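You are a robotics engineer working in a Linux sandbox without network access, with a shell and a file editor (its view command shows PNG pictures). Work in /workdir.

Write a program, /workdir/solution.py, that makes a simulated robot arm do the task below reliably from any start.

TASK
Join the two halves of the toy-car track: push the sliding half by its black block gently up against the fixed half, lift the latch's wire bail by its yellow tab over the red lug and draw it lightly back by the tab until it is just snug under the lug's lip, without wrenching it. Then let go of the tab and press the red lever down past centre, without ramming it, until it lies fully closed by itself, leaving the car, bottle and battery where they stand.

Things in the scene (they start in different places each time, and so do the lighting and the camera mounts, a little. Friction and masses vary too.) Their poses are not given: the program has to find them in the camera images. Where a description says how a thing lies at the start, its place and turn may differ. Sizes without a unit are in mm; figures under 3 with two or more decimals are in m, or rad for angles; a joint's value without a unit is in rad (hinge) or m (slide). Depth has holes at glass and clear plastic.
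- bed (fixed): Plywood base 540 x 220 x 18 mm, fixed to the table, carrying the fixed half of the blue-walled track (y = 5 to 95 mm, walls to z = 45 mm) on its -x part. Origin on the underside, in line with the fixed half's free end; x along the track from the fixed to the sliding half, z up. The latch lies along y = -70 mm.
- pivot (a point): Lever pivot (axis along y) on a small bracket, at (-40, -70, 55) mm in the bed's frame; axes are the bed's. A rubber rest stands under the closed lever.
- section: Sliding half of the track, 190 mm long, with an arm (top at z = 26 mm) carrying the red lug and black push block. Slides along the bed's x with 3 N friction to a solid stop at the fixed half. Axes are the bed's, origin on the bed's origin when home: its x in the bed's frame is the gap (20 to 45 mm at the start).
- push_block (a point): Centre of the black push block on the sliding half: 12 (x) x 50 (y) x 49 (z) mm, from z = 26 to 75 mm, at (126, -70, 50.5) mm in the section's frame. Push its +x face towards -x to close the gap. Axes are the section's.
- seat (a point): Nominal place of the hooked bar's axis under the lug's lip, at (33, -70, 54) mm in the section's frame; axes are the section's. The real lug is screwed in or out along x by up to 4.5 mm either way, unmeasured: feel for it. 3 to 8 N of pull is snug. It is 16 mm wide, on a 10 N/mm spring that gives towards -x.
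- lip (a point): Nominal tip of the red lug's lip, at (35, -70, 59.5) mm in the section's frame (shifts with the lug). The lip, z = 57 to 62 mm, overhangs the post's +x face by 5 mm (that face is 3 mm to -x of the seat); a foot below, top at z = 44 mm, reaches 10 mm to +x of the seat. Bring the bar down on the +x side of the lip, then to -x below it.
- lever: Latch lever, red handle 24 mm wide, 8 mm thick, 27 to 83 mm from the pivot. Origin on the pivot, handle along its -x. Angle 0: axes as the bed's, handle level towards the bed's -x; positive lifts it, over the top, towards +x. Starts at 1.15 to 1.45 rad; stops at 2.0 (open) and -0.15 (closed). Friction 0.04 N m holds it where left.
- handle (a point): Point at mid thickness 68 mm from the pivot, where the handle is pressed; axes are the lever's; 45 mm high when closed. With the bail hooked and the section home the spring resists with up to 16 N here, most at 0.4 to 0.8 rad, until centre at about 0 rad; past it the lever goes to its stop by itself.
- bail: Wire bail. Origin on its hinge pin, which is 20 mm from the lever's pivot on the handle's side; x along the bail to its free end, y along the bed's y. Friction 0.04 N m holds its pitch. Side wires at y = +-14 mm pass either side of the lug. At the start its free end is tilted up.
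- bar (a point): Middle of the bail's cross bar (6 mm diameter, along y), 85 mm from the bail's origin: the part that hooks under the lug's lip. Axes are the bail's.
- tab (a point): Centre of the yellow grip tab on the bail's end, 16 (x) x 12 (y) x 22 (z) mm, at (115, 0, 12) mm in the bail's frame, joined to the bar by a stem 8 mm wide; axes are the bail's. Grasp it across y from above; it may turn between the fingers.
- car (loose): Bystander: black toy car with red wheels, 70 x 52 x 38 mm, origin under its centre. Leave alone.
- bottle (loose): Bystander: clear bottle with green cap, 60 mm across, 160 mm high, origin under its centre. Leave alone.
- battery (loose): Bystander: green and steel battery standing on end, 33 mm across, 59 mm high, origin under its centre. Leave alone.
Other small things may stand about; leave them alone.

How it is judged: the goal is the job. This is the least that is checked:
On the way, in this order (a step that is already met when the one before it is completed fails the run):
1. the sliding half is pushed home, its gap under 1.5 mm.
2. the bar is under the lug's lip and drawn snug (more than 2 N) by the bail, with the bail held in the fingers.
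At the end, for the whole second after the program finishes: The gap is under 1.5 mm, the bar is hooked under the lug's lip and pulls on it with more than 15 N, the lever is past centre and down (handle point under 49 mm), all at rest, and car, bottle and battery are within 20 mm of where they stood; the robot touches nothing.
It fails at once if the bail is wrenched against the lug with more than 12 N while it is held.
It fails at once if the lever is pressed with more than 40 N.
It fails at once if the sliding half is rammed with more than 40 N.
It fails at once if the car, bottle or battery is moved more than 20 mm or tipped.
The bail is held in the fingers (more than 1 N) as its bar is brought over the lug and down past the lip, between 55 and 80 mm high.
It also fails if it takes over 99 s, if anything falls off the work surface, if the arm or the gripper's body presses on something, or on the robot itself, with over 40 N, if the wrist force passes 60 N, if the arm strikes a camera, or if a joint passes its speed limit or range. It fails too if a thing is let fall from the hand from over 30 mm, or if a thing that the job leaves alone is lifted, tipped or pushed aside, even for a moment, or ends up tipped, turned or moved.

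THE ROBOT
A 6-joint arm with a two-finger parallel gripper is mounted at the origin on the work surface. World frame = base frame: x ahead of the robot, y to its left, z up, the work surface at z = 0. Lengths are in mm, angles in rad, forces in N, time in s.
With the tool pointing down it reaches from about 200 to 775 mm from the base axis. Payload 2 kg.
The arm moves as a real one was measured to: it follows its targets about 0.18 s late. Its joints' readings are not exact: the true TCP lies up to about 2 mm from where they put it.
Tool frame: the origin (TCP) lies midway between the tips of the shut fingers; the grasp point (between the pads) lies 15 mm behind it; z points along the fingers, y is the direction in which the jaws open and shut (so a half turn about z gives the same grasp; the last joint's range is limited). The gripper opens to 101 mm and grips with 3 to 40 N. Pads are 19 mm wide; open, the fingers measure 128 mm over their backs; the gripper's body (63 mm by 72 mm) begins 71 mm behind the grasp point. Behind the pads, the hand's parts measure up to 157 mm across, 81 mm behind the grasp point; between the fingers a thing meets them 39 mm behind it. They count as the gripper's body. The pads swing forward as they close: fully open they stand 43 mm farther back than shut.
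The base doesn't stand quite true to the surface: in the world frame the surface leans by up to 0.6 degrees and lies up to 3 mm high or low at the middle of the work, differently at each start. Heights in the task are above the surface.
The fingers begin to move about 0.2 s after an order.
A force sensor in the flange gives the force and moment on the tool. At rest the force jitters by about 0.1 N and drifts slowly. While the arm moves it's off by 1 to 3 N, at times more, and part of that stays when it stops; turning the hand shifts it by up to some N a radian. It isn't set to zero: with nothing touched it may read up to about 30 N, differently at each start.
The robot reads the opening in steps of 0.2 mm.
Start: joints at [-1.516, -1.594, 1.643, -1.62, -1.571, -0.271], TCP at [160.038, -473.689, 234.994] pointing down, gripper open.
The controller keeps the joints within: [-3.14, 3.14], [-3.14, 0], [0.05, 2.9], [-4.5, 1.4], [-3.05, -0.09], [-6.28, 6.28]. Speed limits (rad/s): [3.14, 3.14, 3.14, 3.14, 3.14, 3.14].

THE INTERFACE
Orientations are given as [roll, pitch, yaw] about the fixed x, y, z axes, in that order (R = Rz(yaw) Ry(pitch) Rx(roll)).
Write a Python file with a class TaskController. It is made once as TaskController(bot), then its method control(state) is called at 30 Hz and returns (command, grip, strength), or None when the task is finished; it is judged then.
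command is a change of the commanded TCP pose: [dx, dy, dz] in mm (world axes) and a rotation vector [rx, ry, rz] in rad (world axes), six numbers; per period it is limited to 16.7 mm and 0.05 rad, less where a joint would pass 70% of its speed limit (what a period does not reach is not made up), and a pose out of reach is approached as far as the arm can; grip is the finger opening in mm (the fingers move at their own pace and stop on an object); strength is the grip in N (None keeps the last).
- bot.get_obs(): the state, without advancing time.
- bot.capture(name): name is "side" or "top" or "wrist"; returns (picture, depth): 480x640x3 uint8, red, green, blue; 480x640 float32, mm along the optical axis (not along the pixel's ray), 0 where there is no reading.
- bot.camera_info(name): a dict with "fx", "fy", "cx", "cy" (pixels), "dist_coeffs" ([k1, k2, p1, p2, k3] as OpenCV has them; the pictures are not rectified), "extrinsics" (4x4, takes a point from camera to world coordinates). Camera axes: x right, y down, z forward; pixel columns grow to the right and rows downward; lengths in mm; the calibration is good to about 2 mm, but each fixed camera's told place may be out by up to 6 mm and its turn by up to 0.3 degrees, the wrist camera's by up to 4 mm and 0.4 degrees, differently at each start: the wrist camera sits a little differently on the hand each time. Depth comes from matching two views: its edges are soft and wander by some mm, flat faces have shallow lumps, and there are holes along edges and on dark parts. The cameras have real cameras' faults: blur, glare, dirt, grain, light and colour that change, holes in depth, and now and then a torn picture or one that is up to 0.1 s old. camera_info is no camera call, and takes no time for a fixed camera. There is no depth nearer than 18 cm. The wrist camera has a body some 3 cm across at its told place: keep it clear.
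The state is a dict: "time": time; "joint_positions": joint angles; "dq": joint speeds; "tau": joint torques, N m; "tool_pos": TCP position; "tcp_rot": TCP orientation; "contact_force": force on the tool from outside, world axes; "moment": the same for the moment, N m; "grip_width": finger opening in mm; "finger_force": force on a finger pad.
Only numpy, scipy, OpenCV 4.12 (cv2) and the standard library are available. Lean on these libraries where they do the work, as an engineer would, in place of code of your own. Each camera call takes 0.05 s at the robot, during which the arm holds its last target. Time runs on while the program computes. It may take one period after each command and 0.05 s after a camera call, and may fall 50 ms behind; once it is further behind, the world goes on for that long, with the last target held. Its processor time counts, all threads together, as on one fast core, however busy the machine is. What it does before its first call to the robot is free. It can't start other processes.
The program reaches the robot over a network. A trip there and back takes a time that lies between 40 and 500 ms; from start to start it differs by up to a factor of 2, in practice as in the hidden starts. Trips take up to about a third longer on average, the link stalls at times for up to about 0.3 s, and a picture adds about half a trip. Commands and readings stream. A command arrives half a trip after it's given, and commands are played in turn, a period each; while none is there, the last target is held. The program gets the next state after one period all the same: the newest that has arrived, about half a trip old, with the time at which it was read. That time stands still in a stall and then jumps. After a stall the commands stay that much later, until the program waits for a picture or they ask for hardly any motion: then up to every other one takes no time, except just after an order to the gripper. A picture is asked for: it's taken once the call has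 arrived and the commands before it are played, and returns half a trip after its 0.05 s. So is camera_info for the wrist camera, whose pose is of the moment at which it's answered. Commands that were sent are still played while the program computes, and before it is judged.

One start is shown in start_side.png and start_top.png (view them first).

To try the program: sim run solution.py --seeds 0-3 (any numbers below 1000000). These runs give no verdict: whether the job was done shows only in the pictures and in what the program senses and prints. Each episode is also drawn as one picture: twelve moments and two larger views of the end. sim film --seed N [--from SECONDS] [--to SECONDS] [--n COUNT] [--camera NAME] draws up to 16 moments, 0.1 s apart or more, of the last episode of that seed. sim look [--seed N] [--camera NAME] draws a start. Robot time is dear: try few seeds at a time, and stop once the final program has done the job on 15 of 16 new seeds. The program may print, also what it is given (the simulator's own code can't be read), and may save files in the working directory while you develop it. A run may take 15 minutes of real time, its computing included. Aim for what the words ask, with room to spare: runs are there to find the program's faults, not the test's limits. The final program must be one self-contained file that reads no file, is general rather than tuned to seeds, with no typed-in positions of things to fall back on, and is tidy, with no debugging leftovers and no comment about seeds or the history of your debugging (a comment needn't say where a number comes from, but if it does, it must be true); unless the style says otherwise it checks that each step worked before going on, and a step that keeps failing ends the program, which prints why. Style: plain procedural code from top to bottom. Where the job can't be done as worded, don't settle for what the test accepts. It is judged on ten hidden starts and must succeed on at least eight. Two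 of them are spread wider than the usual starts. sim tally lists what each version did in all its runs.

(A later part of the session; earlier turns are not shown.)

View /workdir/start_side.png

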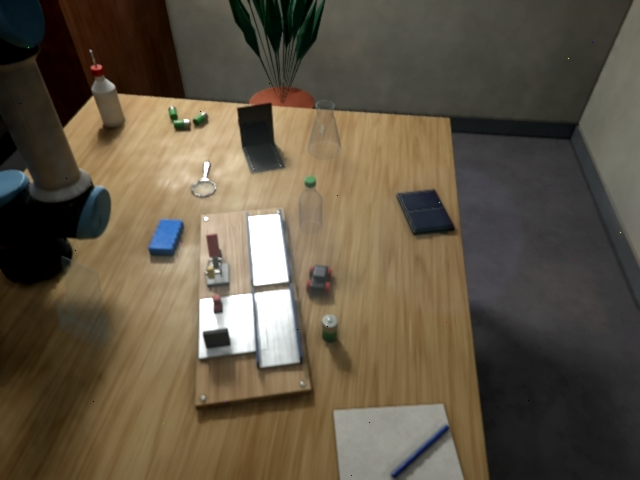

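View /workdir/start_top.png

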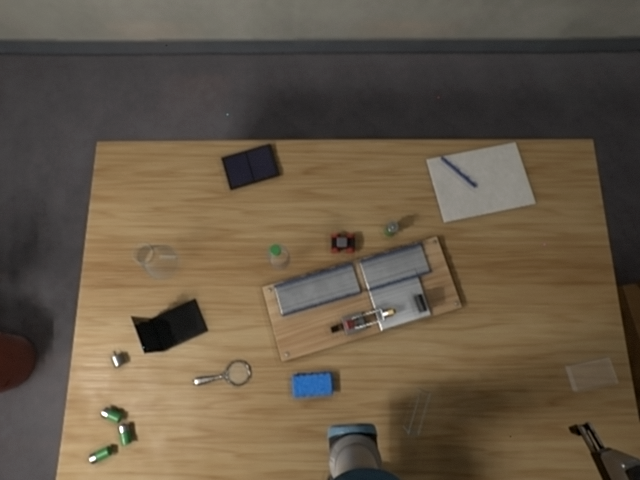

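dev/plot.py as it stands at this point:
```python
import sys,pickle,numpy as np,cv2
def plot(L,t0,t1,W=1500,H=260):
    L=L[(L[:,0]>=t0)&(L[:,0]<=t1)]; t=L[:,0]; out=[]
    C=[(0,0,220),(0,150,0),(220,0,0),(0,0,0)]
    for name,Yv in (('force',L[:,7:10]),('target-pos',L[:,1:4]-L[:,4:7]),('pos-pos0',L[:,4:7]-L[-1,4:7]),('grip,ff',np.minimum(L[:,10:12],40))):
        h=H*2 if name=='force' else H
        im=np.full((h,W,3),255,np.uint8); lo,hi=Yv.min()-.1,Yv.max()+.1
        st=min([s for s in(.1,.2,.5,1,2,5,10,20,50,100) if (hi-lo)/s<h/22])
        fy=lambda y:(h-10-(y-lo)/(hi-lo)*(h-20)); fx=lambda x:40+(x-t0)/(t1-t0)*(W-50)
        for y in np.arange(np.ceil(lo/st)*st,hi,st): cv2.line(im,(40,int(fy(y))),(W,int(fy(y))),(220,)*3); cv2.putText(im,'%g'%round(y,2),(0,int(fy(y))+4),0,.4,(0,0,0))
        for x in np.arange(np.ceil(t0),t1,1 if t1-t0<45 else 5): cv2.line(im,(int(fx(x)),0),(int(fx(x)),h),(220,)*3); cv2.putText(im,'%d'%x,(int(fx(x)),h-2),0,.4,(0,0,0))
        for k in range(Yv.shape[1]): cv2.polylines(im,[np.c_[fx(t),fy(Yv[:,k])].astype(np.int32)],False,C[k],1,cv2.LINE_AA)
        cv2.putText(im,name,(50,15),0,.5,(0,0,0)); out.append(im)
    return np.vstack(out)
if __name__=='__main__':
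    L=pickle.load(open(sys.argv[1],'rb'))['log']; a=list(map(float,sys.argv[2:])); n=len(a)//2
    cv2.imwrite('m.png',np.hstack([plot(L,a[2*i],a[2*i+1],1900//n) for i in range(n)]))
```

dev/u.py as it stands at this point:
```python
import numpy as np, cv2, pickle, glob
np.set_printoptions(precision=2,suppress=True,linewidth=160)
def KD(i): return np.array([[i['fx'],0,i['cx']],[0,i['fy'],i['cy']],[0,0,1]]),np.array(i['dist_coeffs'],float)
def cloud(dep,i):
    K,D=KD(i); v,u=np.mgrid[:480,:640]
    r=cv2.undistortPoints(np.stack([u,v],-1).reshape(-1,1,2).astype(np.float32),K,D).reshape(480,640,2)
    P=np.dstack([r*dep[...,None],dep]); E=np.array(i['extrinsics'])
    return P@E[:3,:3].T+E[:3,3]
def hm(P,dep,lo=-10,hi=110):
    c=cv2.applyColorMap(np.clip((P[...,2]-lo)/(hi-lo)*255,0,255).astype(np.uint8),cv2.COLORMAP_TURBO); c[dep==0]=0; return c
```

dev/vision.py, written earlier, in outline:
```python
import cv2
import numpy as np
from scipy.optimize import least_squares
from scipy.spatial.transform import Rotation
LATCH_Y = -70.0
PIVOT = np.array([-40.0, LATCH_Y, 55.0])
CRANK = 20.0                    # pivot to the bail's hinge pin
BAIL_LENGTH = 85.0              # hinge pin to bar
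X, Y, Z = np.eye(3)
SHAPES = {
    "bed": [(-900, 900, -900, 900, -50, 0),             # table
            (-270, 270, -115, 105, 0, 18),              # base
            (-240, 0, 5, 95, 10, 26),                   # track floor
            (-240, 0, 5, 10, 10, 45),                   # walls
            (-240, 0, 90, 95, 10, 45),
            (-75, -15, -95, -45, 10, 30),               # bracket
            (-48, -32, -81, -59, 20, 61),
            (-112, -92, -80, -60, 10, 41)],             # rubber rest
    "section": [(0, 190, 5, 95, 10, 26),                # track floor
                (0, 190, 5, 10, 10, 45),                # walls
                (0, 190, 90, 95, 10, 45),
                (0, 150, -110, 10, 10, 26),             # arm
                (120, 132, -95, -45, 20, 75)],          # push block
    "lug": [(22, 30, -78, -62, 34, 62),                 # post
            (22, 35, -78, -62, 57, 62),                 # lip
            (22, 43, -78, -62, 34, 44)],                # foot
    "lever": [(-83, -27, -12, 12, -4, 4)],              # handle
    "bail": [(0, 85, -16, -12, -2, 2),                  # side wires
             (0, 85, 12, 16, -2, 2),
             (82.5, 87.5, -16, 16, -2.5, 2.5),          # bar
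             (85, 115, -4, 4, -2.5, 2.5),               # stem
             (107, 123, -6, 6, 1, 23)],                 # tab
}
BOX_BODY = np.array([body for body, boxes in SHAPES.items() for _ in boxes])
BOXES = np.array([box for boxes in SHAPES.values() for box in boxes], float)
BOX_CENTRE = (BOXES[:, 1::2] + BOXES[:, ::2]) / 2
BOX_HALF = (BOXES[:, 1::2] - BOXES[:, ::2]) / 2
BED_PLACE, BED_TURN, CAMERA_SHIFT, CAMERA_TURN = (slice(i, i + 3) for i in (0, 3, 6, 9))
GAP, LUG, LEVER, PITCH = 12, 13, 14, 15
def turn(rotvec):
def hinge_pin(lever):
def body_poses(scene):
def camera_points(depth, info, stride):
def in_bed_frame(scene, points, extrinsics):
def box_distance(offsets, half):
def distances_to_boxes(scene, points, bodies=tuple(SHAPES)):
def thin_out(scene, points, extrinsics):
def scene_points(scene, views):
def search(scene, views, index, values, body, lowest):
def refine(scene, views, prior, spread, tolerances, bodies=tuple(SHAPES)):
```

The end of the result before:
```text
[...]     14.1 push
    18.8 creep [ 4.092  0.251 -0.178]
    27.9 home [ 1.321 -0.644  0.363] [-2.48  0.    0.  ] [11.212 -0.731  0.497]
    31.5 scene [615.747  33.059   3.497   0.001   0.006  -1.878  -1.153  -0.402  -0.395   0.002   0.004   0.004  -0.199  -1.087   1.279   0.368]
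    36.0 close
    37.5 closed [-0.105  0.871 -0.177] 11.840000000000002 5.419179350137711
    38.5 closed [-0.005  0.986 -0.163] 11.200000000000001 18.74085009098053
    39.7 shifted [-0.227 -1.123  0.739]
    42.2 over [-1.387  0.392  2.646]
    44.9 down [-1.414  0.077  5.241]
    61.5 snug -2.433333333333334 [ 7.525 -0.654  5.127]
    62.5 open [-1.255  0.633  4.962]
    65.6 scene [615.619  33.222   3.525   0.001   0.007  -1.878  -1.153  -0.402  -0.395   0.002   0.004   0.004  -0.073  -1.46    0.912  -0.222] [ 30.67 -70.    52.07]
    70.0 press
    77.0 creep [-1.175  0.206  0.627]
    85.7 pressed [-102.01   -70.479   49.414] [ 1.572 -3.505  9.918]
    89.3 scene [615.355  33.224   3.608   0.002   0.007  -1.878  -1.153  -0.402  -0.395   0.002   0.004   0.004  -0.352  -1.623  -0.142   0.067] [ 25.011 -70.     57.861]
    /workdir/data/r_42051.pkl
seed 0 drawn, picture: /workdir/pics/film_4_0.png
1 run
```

```bash
cd /workdir; python3 dev/plot.py data/r_42051.pkl 14 29 35.5 63.5; cp m.png m2.png;  python3 dev/plot.py data/r_42051.pkl 69 87
```

View /workdir/m2.png

View /workdir/m.png

View /workdir/pics/film_4_0.png

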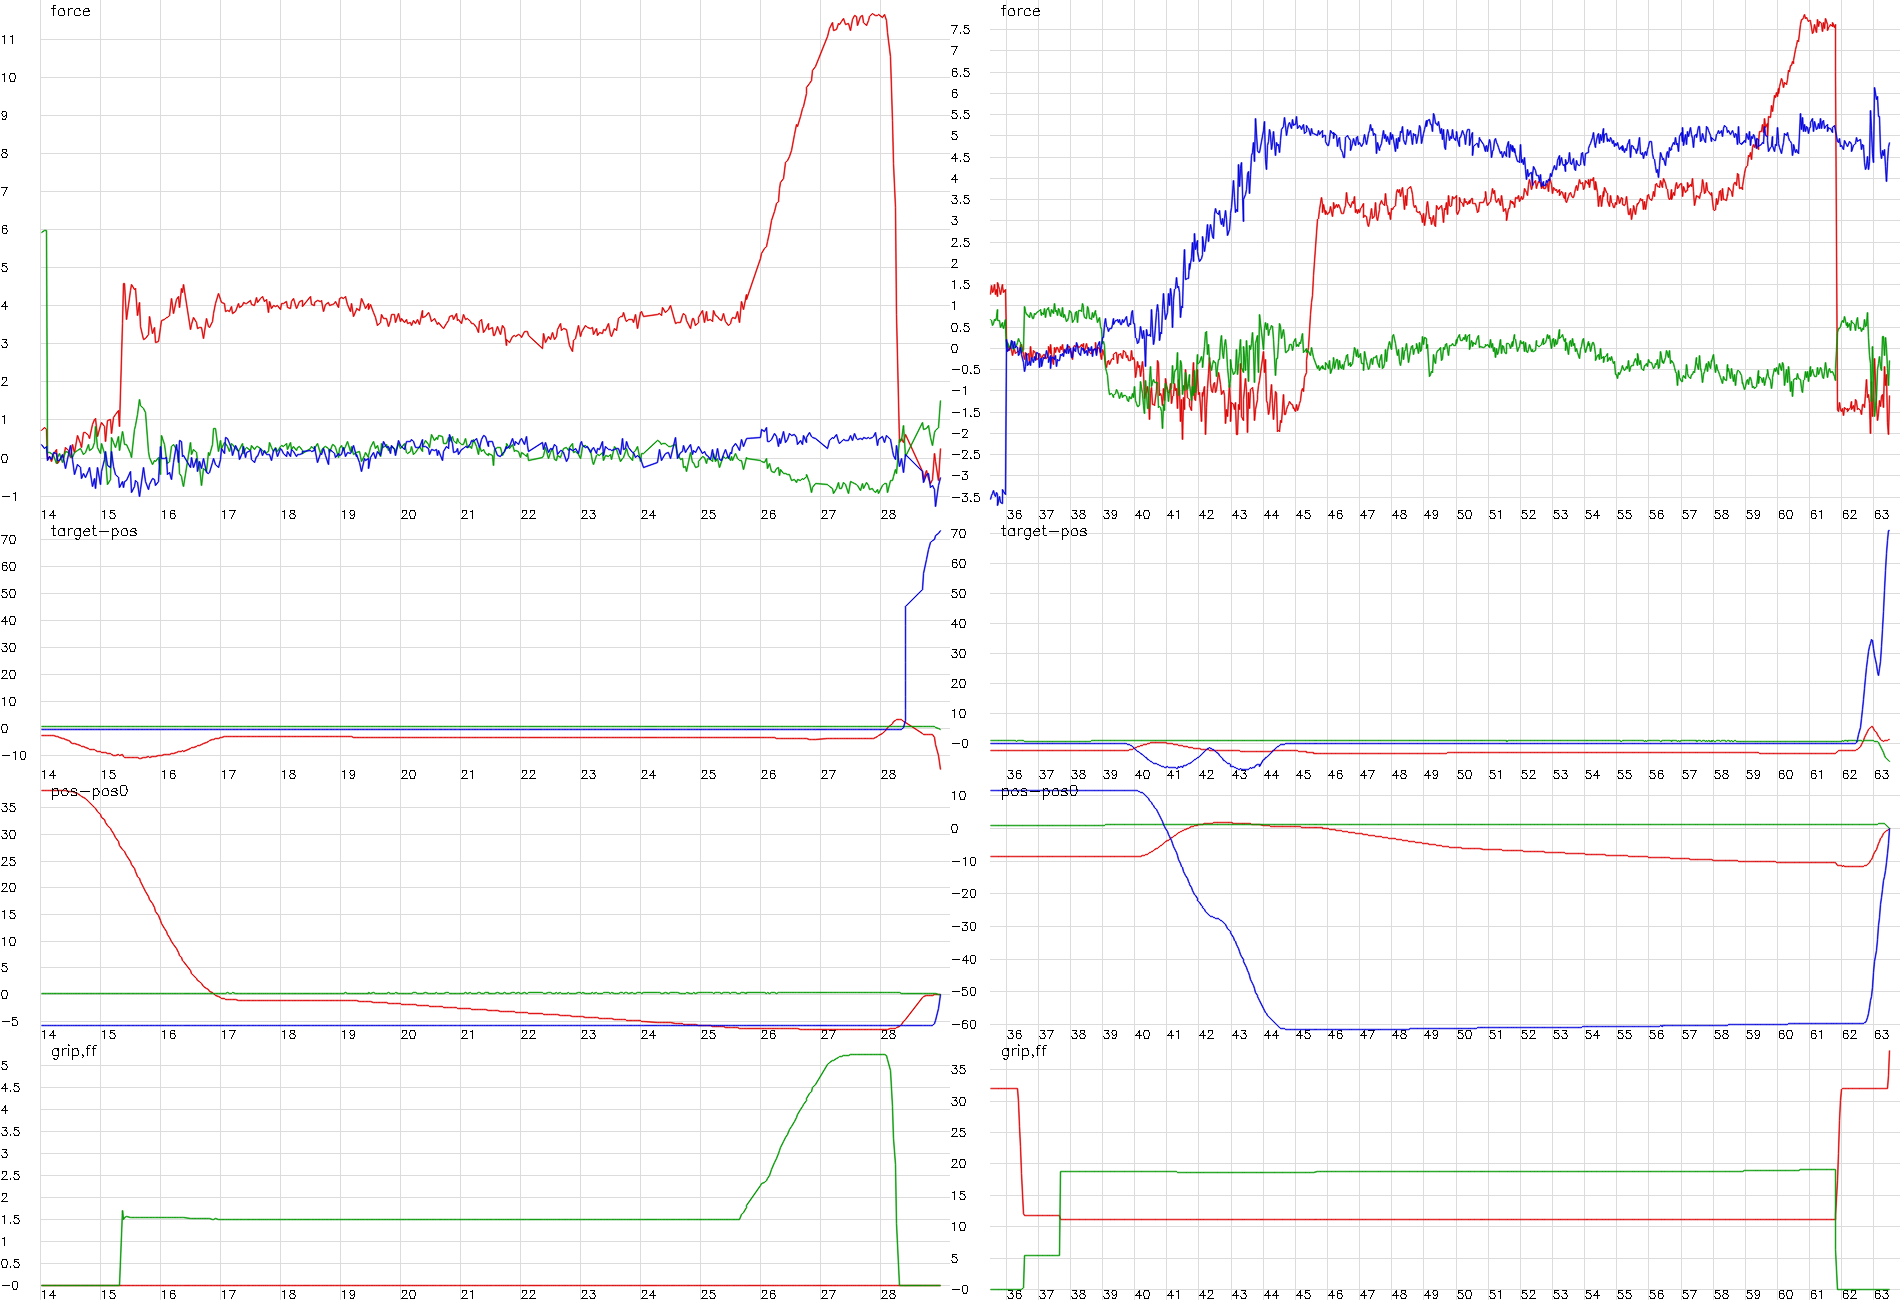

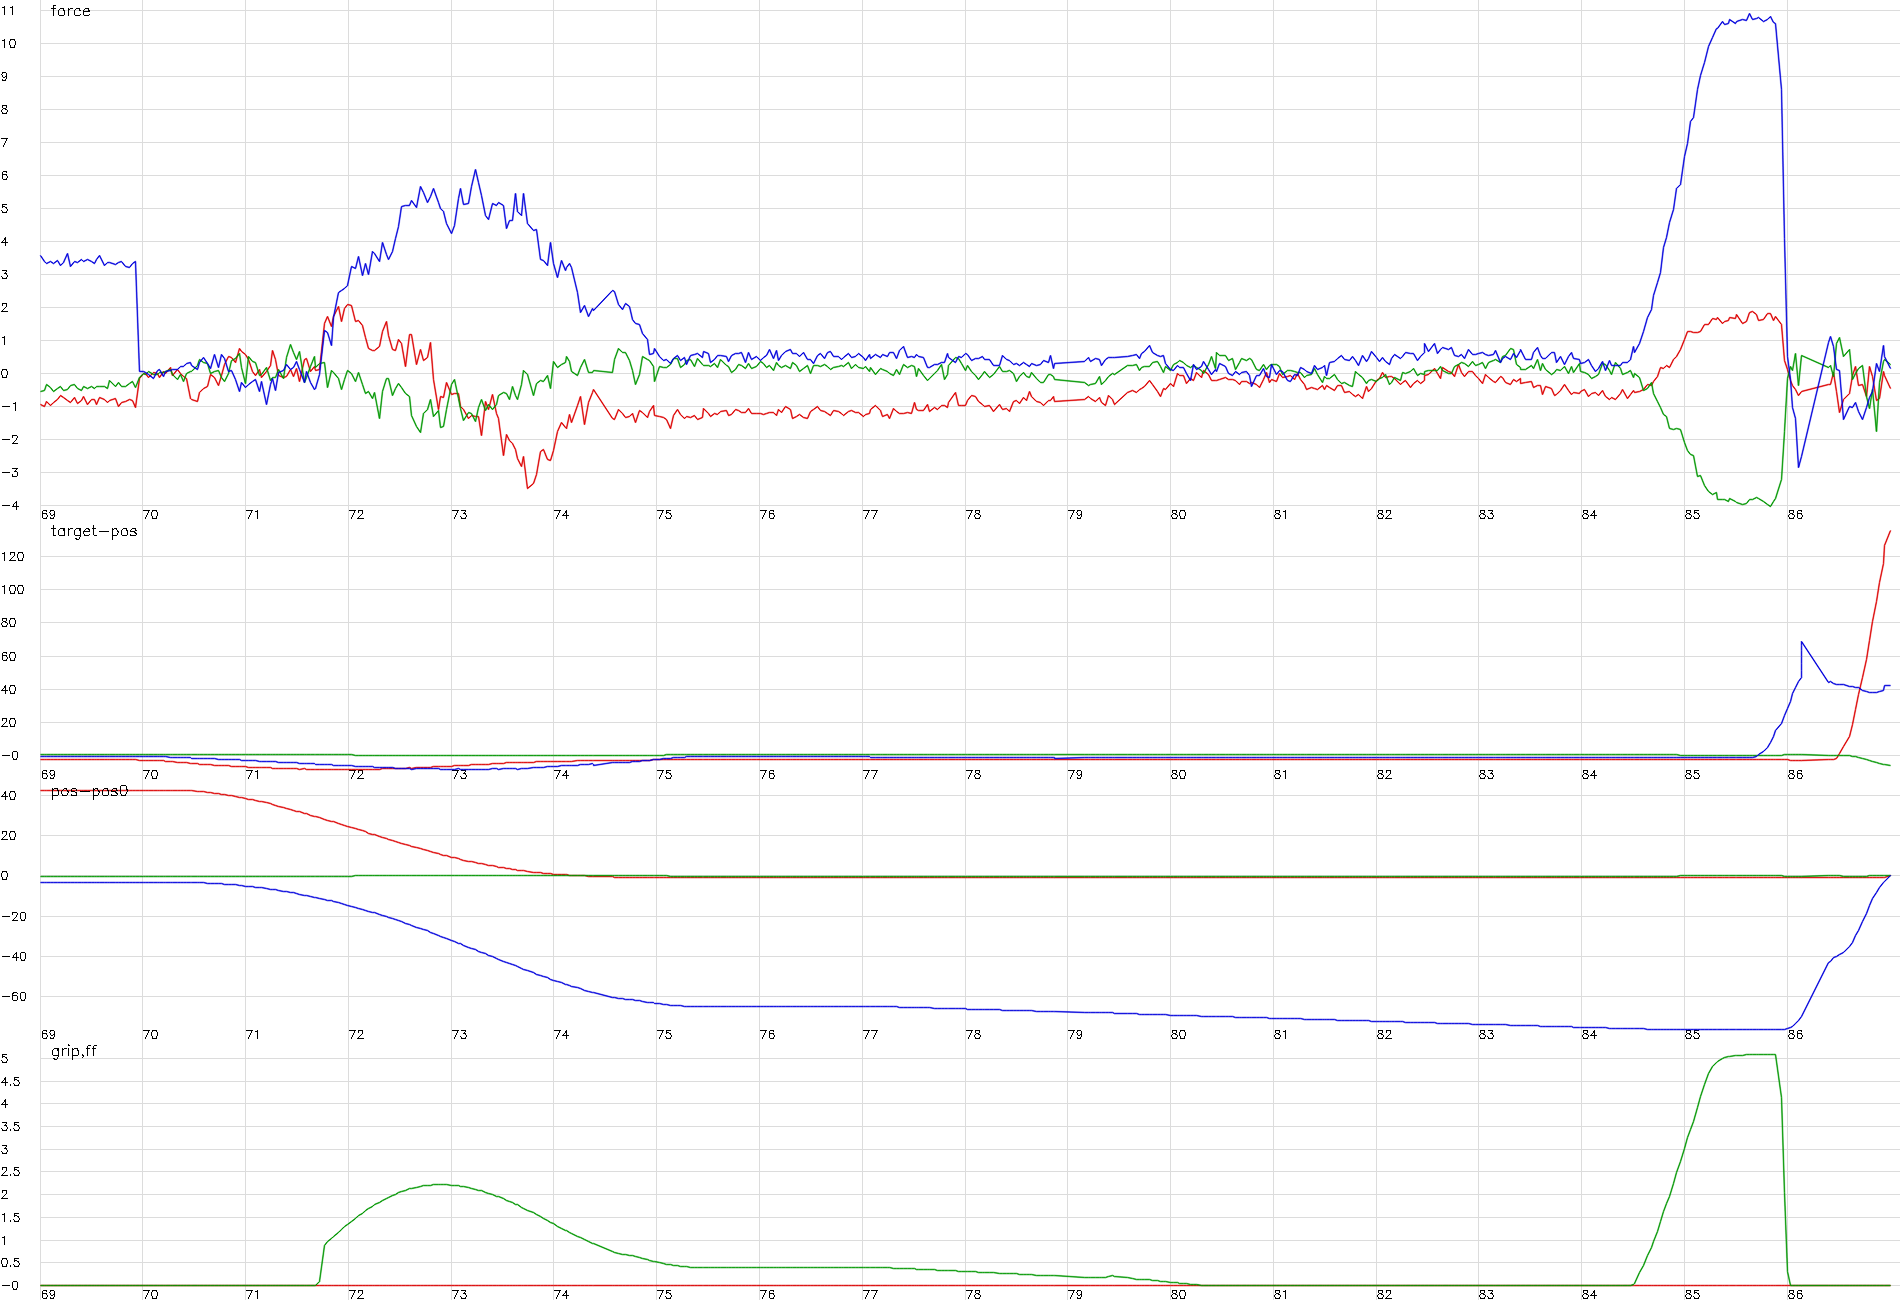

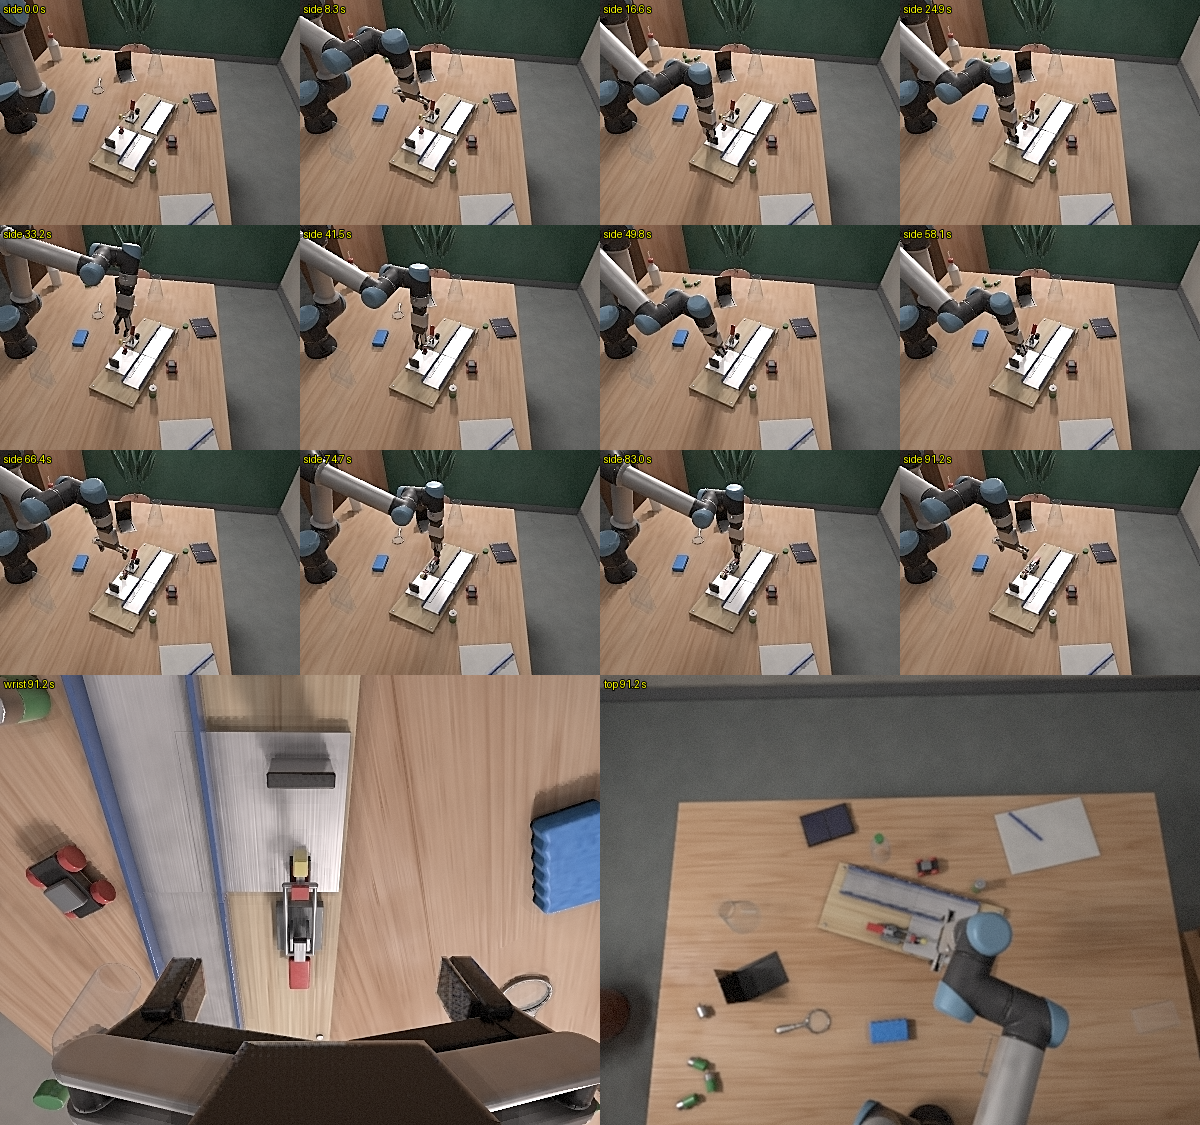

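```bash
cd /workdir; cat > dev/v4.py <<'E'
import sys; sys.path.insert(0,'dev')
from u import *
from vision import *
d=pickle.load(open('data/r_42051.pkl','rb'))
s=np.array([615.355,33.224,3.608,0.002,0.007,-1.878,-1.153,-0.402,-0.395,0.002,0.004,0.004,-0.352,-1.623,-0.142,0.067])
rows=[];S=6
for r in d['rec'][-2:]:
    P=in_bed_frame(s,camera_points(r[2],r[3],1),np.array(r[3]['extrinsics']))
    im=np.full((115*S,290*S,3),255,np.uint8)
    for x in range(-130,190,10): cv2.line(im,((x+130)*S,0),((x+130)*S,135*S),(200,)*3 if x%50 else (0,0,0))
    for z in range(10,150,10): cv2.line(im,(0,(125-z)*S),(320*S,(125-z)*S),(200,)*3 if z%50 else (0,0,0))
    for a in P[abs(P[:,1]+70)<18]: cv2.circle(im,(int((a[0]+130)*S),int((125-a[2])*S)),1,(0,0,255) if abs(a[1]+70)>10 else (255,0,0),-1)
    rows.append(im)
rows.append(cv2.resize(np.hstack([r[1][80:380,220:420,::-1] for r in d['rec'][-3:]]),(290*S,870)))
cv2.imwrite('m.png',np.vstack(rows))
L=d['log']; print(L[(L[:,0]>57)&(L[:,0]<62.4)][::4][:,[0,1,4,7,11]])
print(L[(L[:,0]>25)&(L[:,0]<28)][::6][:,[0,1,4,7,11]])
E
python3 dev/v4.py
```

View /workdir/m.png

```text
[[57.04 60.29 63.42  3.65 18.82]
 [57.17 60.23 63.36  3.71 18.82]
 [57.3  60.17 63.29  3.85 18.82]
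 [57.43 60.11 63.24  3.37 18.82]
 [57.58 60.05 63.17  3.53 18.82]
 [57.68 59.99 63.12  3.85 18.82]
 [57.83 59.92 63.06  3.72 18.82]
 [57.95 59.86 63.    3.67 18.83]
 [58.1  59.8  62.93  3.53 18.83]
 [58.23 59.74 62.88  3.7  18.83]
 [58.36 59.68 62.81  3.49 18.83]
 [58.48 59.62 62.76  3.78 18.83]
 [58.62 59.56 62.72  3.83 18.85]
 [58.76 59.49 62.7   4.11 18.86]
 [58.9  59.43 62.65  3.73 18.87]
 [59.04 59.37 62.62  4.28 18.89]
 [59.17 59.31 62.59  4.62 18.9 ]
 [59.28 59.25 62.56  4.72 18.91]
 [59.42 59.19 62.52  4.85 18.92]
 [59.57 59.13 62.49  5.07 18.95]
 [59.69 59.07 62.45  4.99 18.95]
 [59.84 59.01 62.41  5.6  18.96]
 [59.96 58.95 62.38  6.02 18.96]
 [60.08 58.88 62.35  6.17 19.01]
 [60.22 58.82 62.32  6.26 19.01]
 [60.36 58.76 62.28  6.5  19.02]
 [60.48 58.73 62.25  6.69 19.02]
 [60.61 58.73 62.21  7.24 19.02]
 [60.77 58.73 62.19  7.74 19.1 ]
 [60.91 58.73 62.18  7.78 19.09]
 [61.03 58.73 62.16  7.7  19.09]
 [61.16 58.73 62.14  7.61 19.09]
 [61.3  58.73 62.15  7.68 19.09]
 [61.43 58.73 62.14  7.67 19.09]
 [61.57 58.73 62.14  7.47 19.09]
 [61.7  58.73 62.14  7.56 19.09]
 [61.82 58.73 62.14  6.52  6.34]
 [61.97 58.73 61.18 -1.44  0.  ]
 [62.09 58.73 61.16 -1.38  0.  ]
 [62.23 58.73 61.15 -1.42  0.  ]
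 [62.38 58.73 61.15 -1.34  0.  ]]
[[ 25.04 140.49 143.58   3.87   1.5 ]
 [ 25.23 140.33 143.42   3.88   1.5 ]
 [ 25.43 140.17 143.27   3.59   1.5 ]
 [ 25.63 140.01 143.11   3.84   1.5 ]
 [ 25.78 139.85 143.04   4.16   1.81]
 [ 26.03 139.69 143.     5.37   2.31]
 [ 26.24 139.53 142.98   6.48   2.79]
 [ 26.43 139.37 142.94   7.77   3.37]
 [ 26.63 139.21 142.91   8.71   3.9 ]
 [ 26.83 139.05 142.88   9.83   4.38]
 [ 26.92 139.02 142.86  10.29   4.58]
 [ 27.23 139.02 142.83  11.23   5.13]
 [ 27.43 139.02 142.82  11.37   5.23]
 [ 27.63 139.02 142.82  11.36   5.25]
 [ 27.82 139.02 142.83  11.6    5.25]]
```

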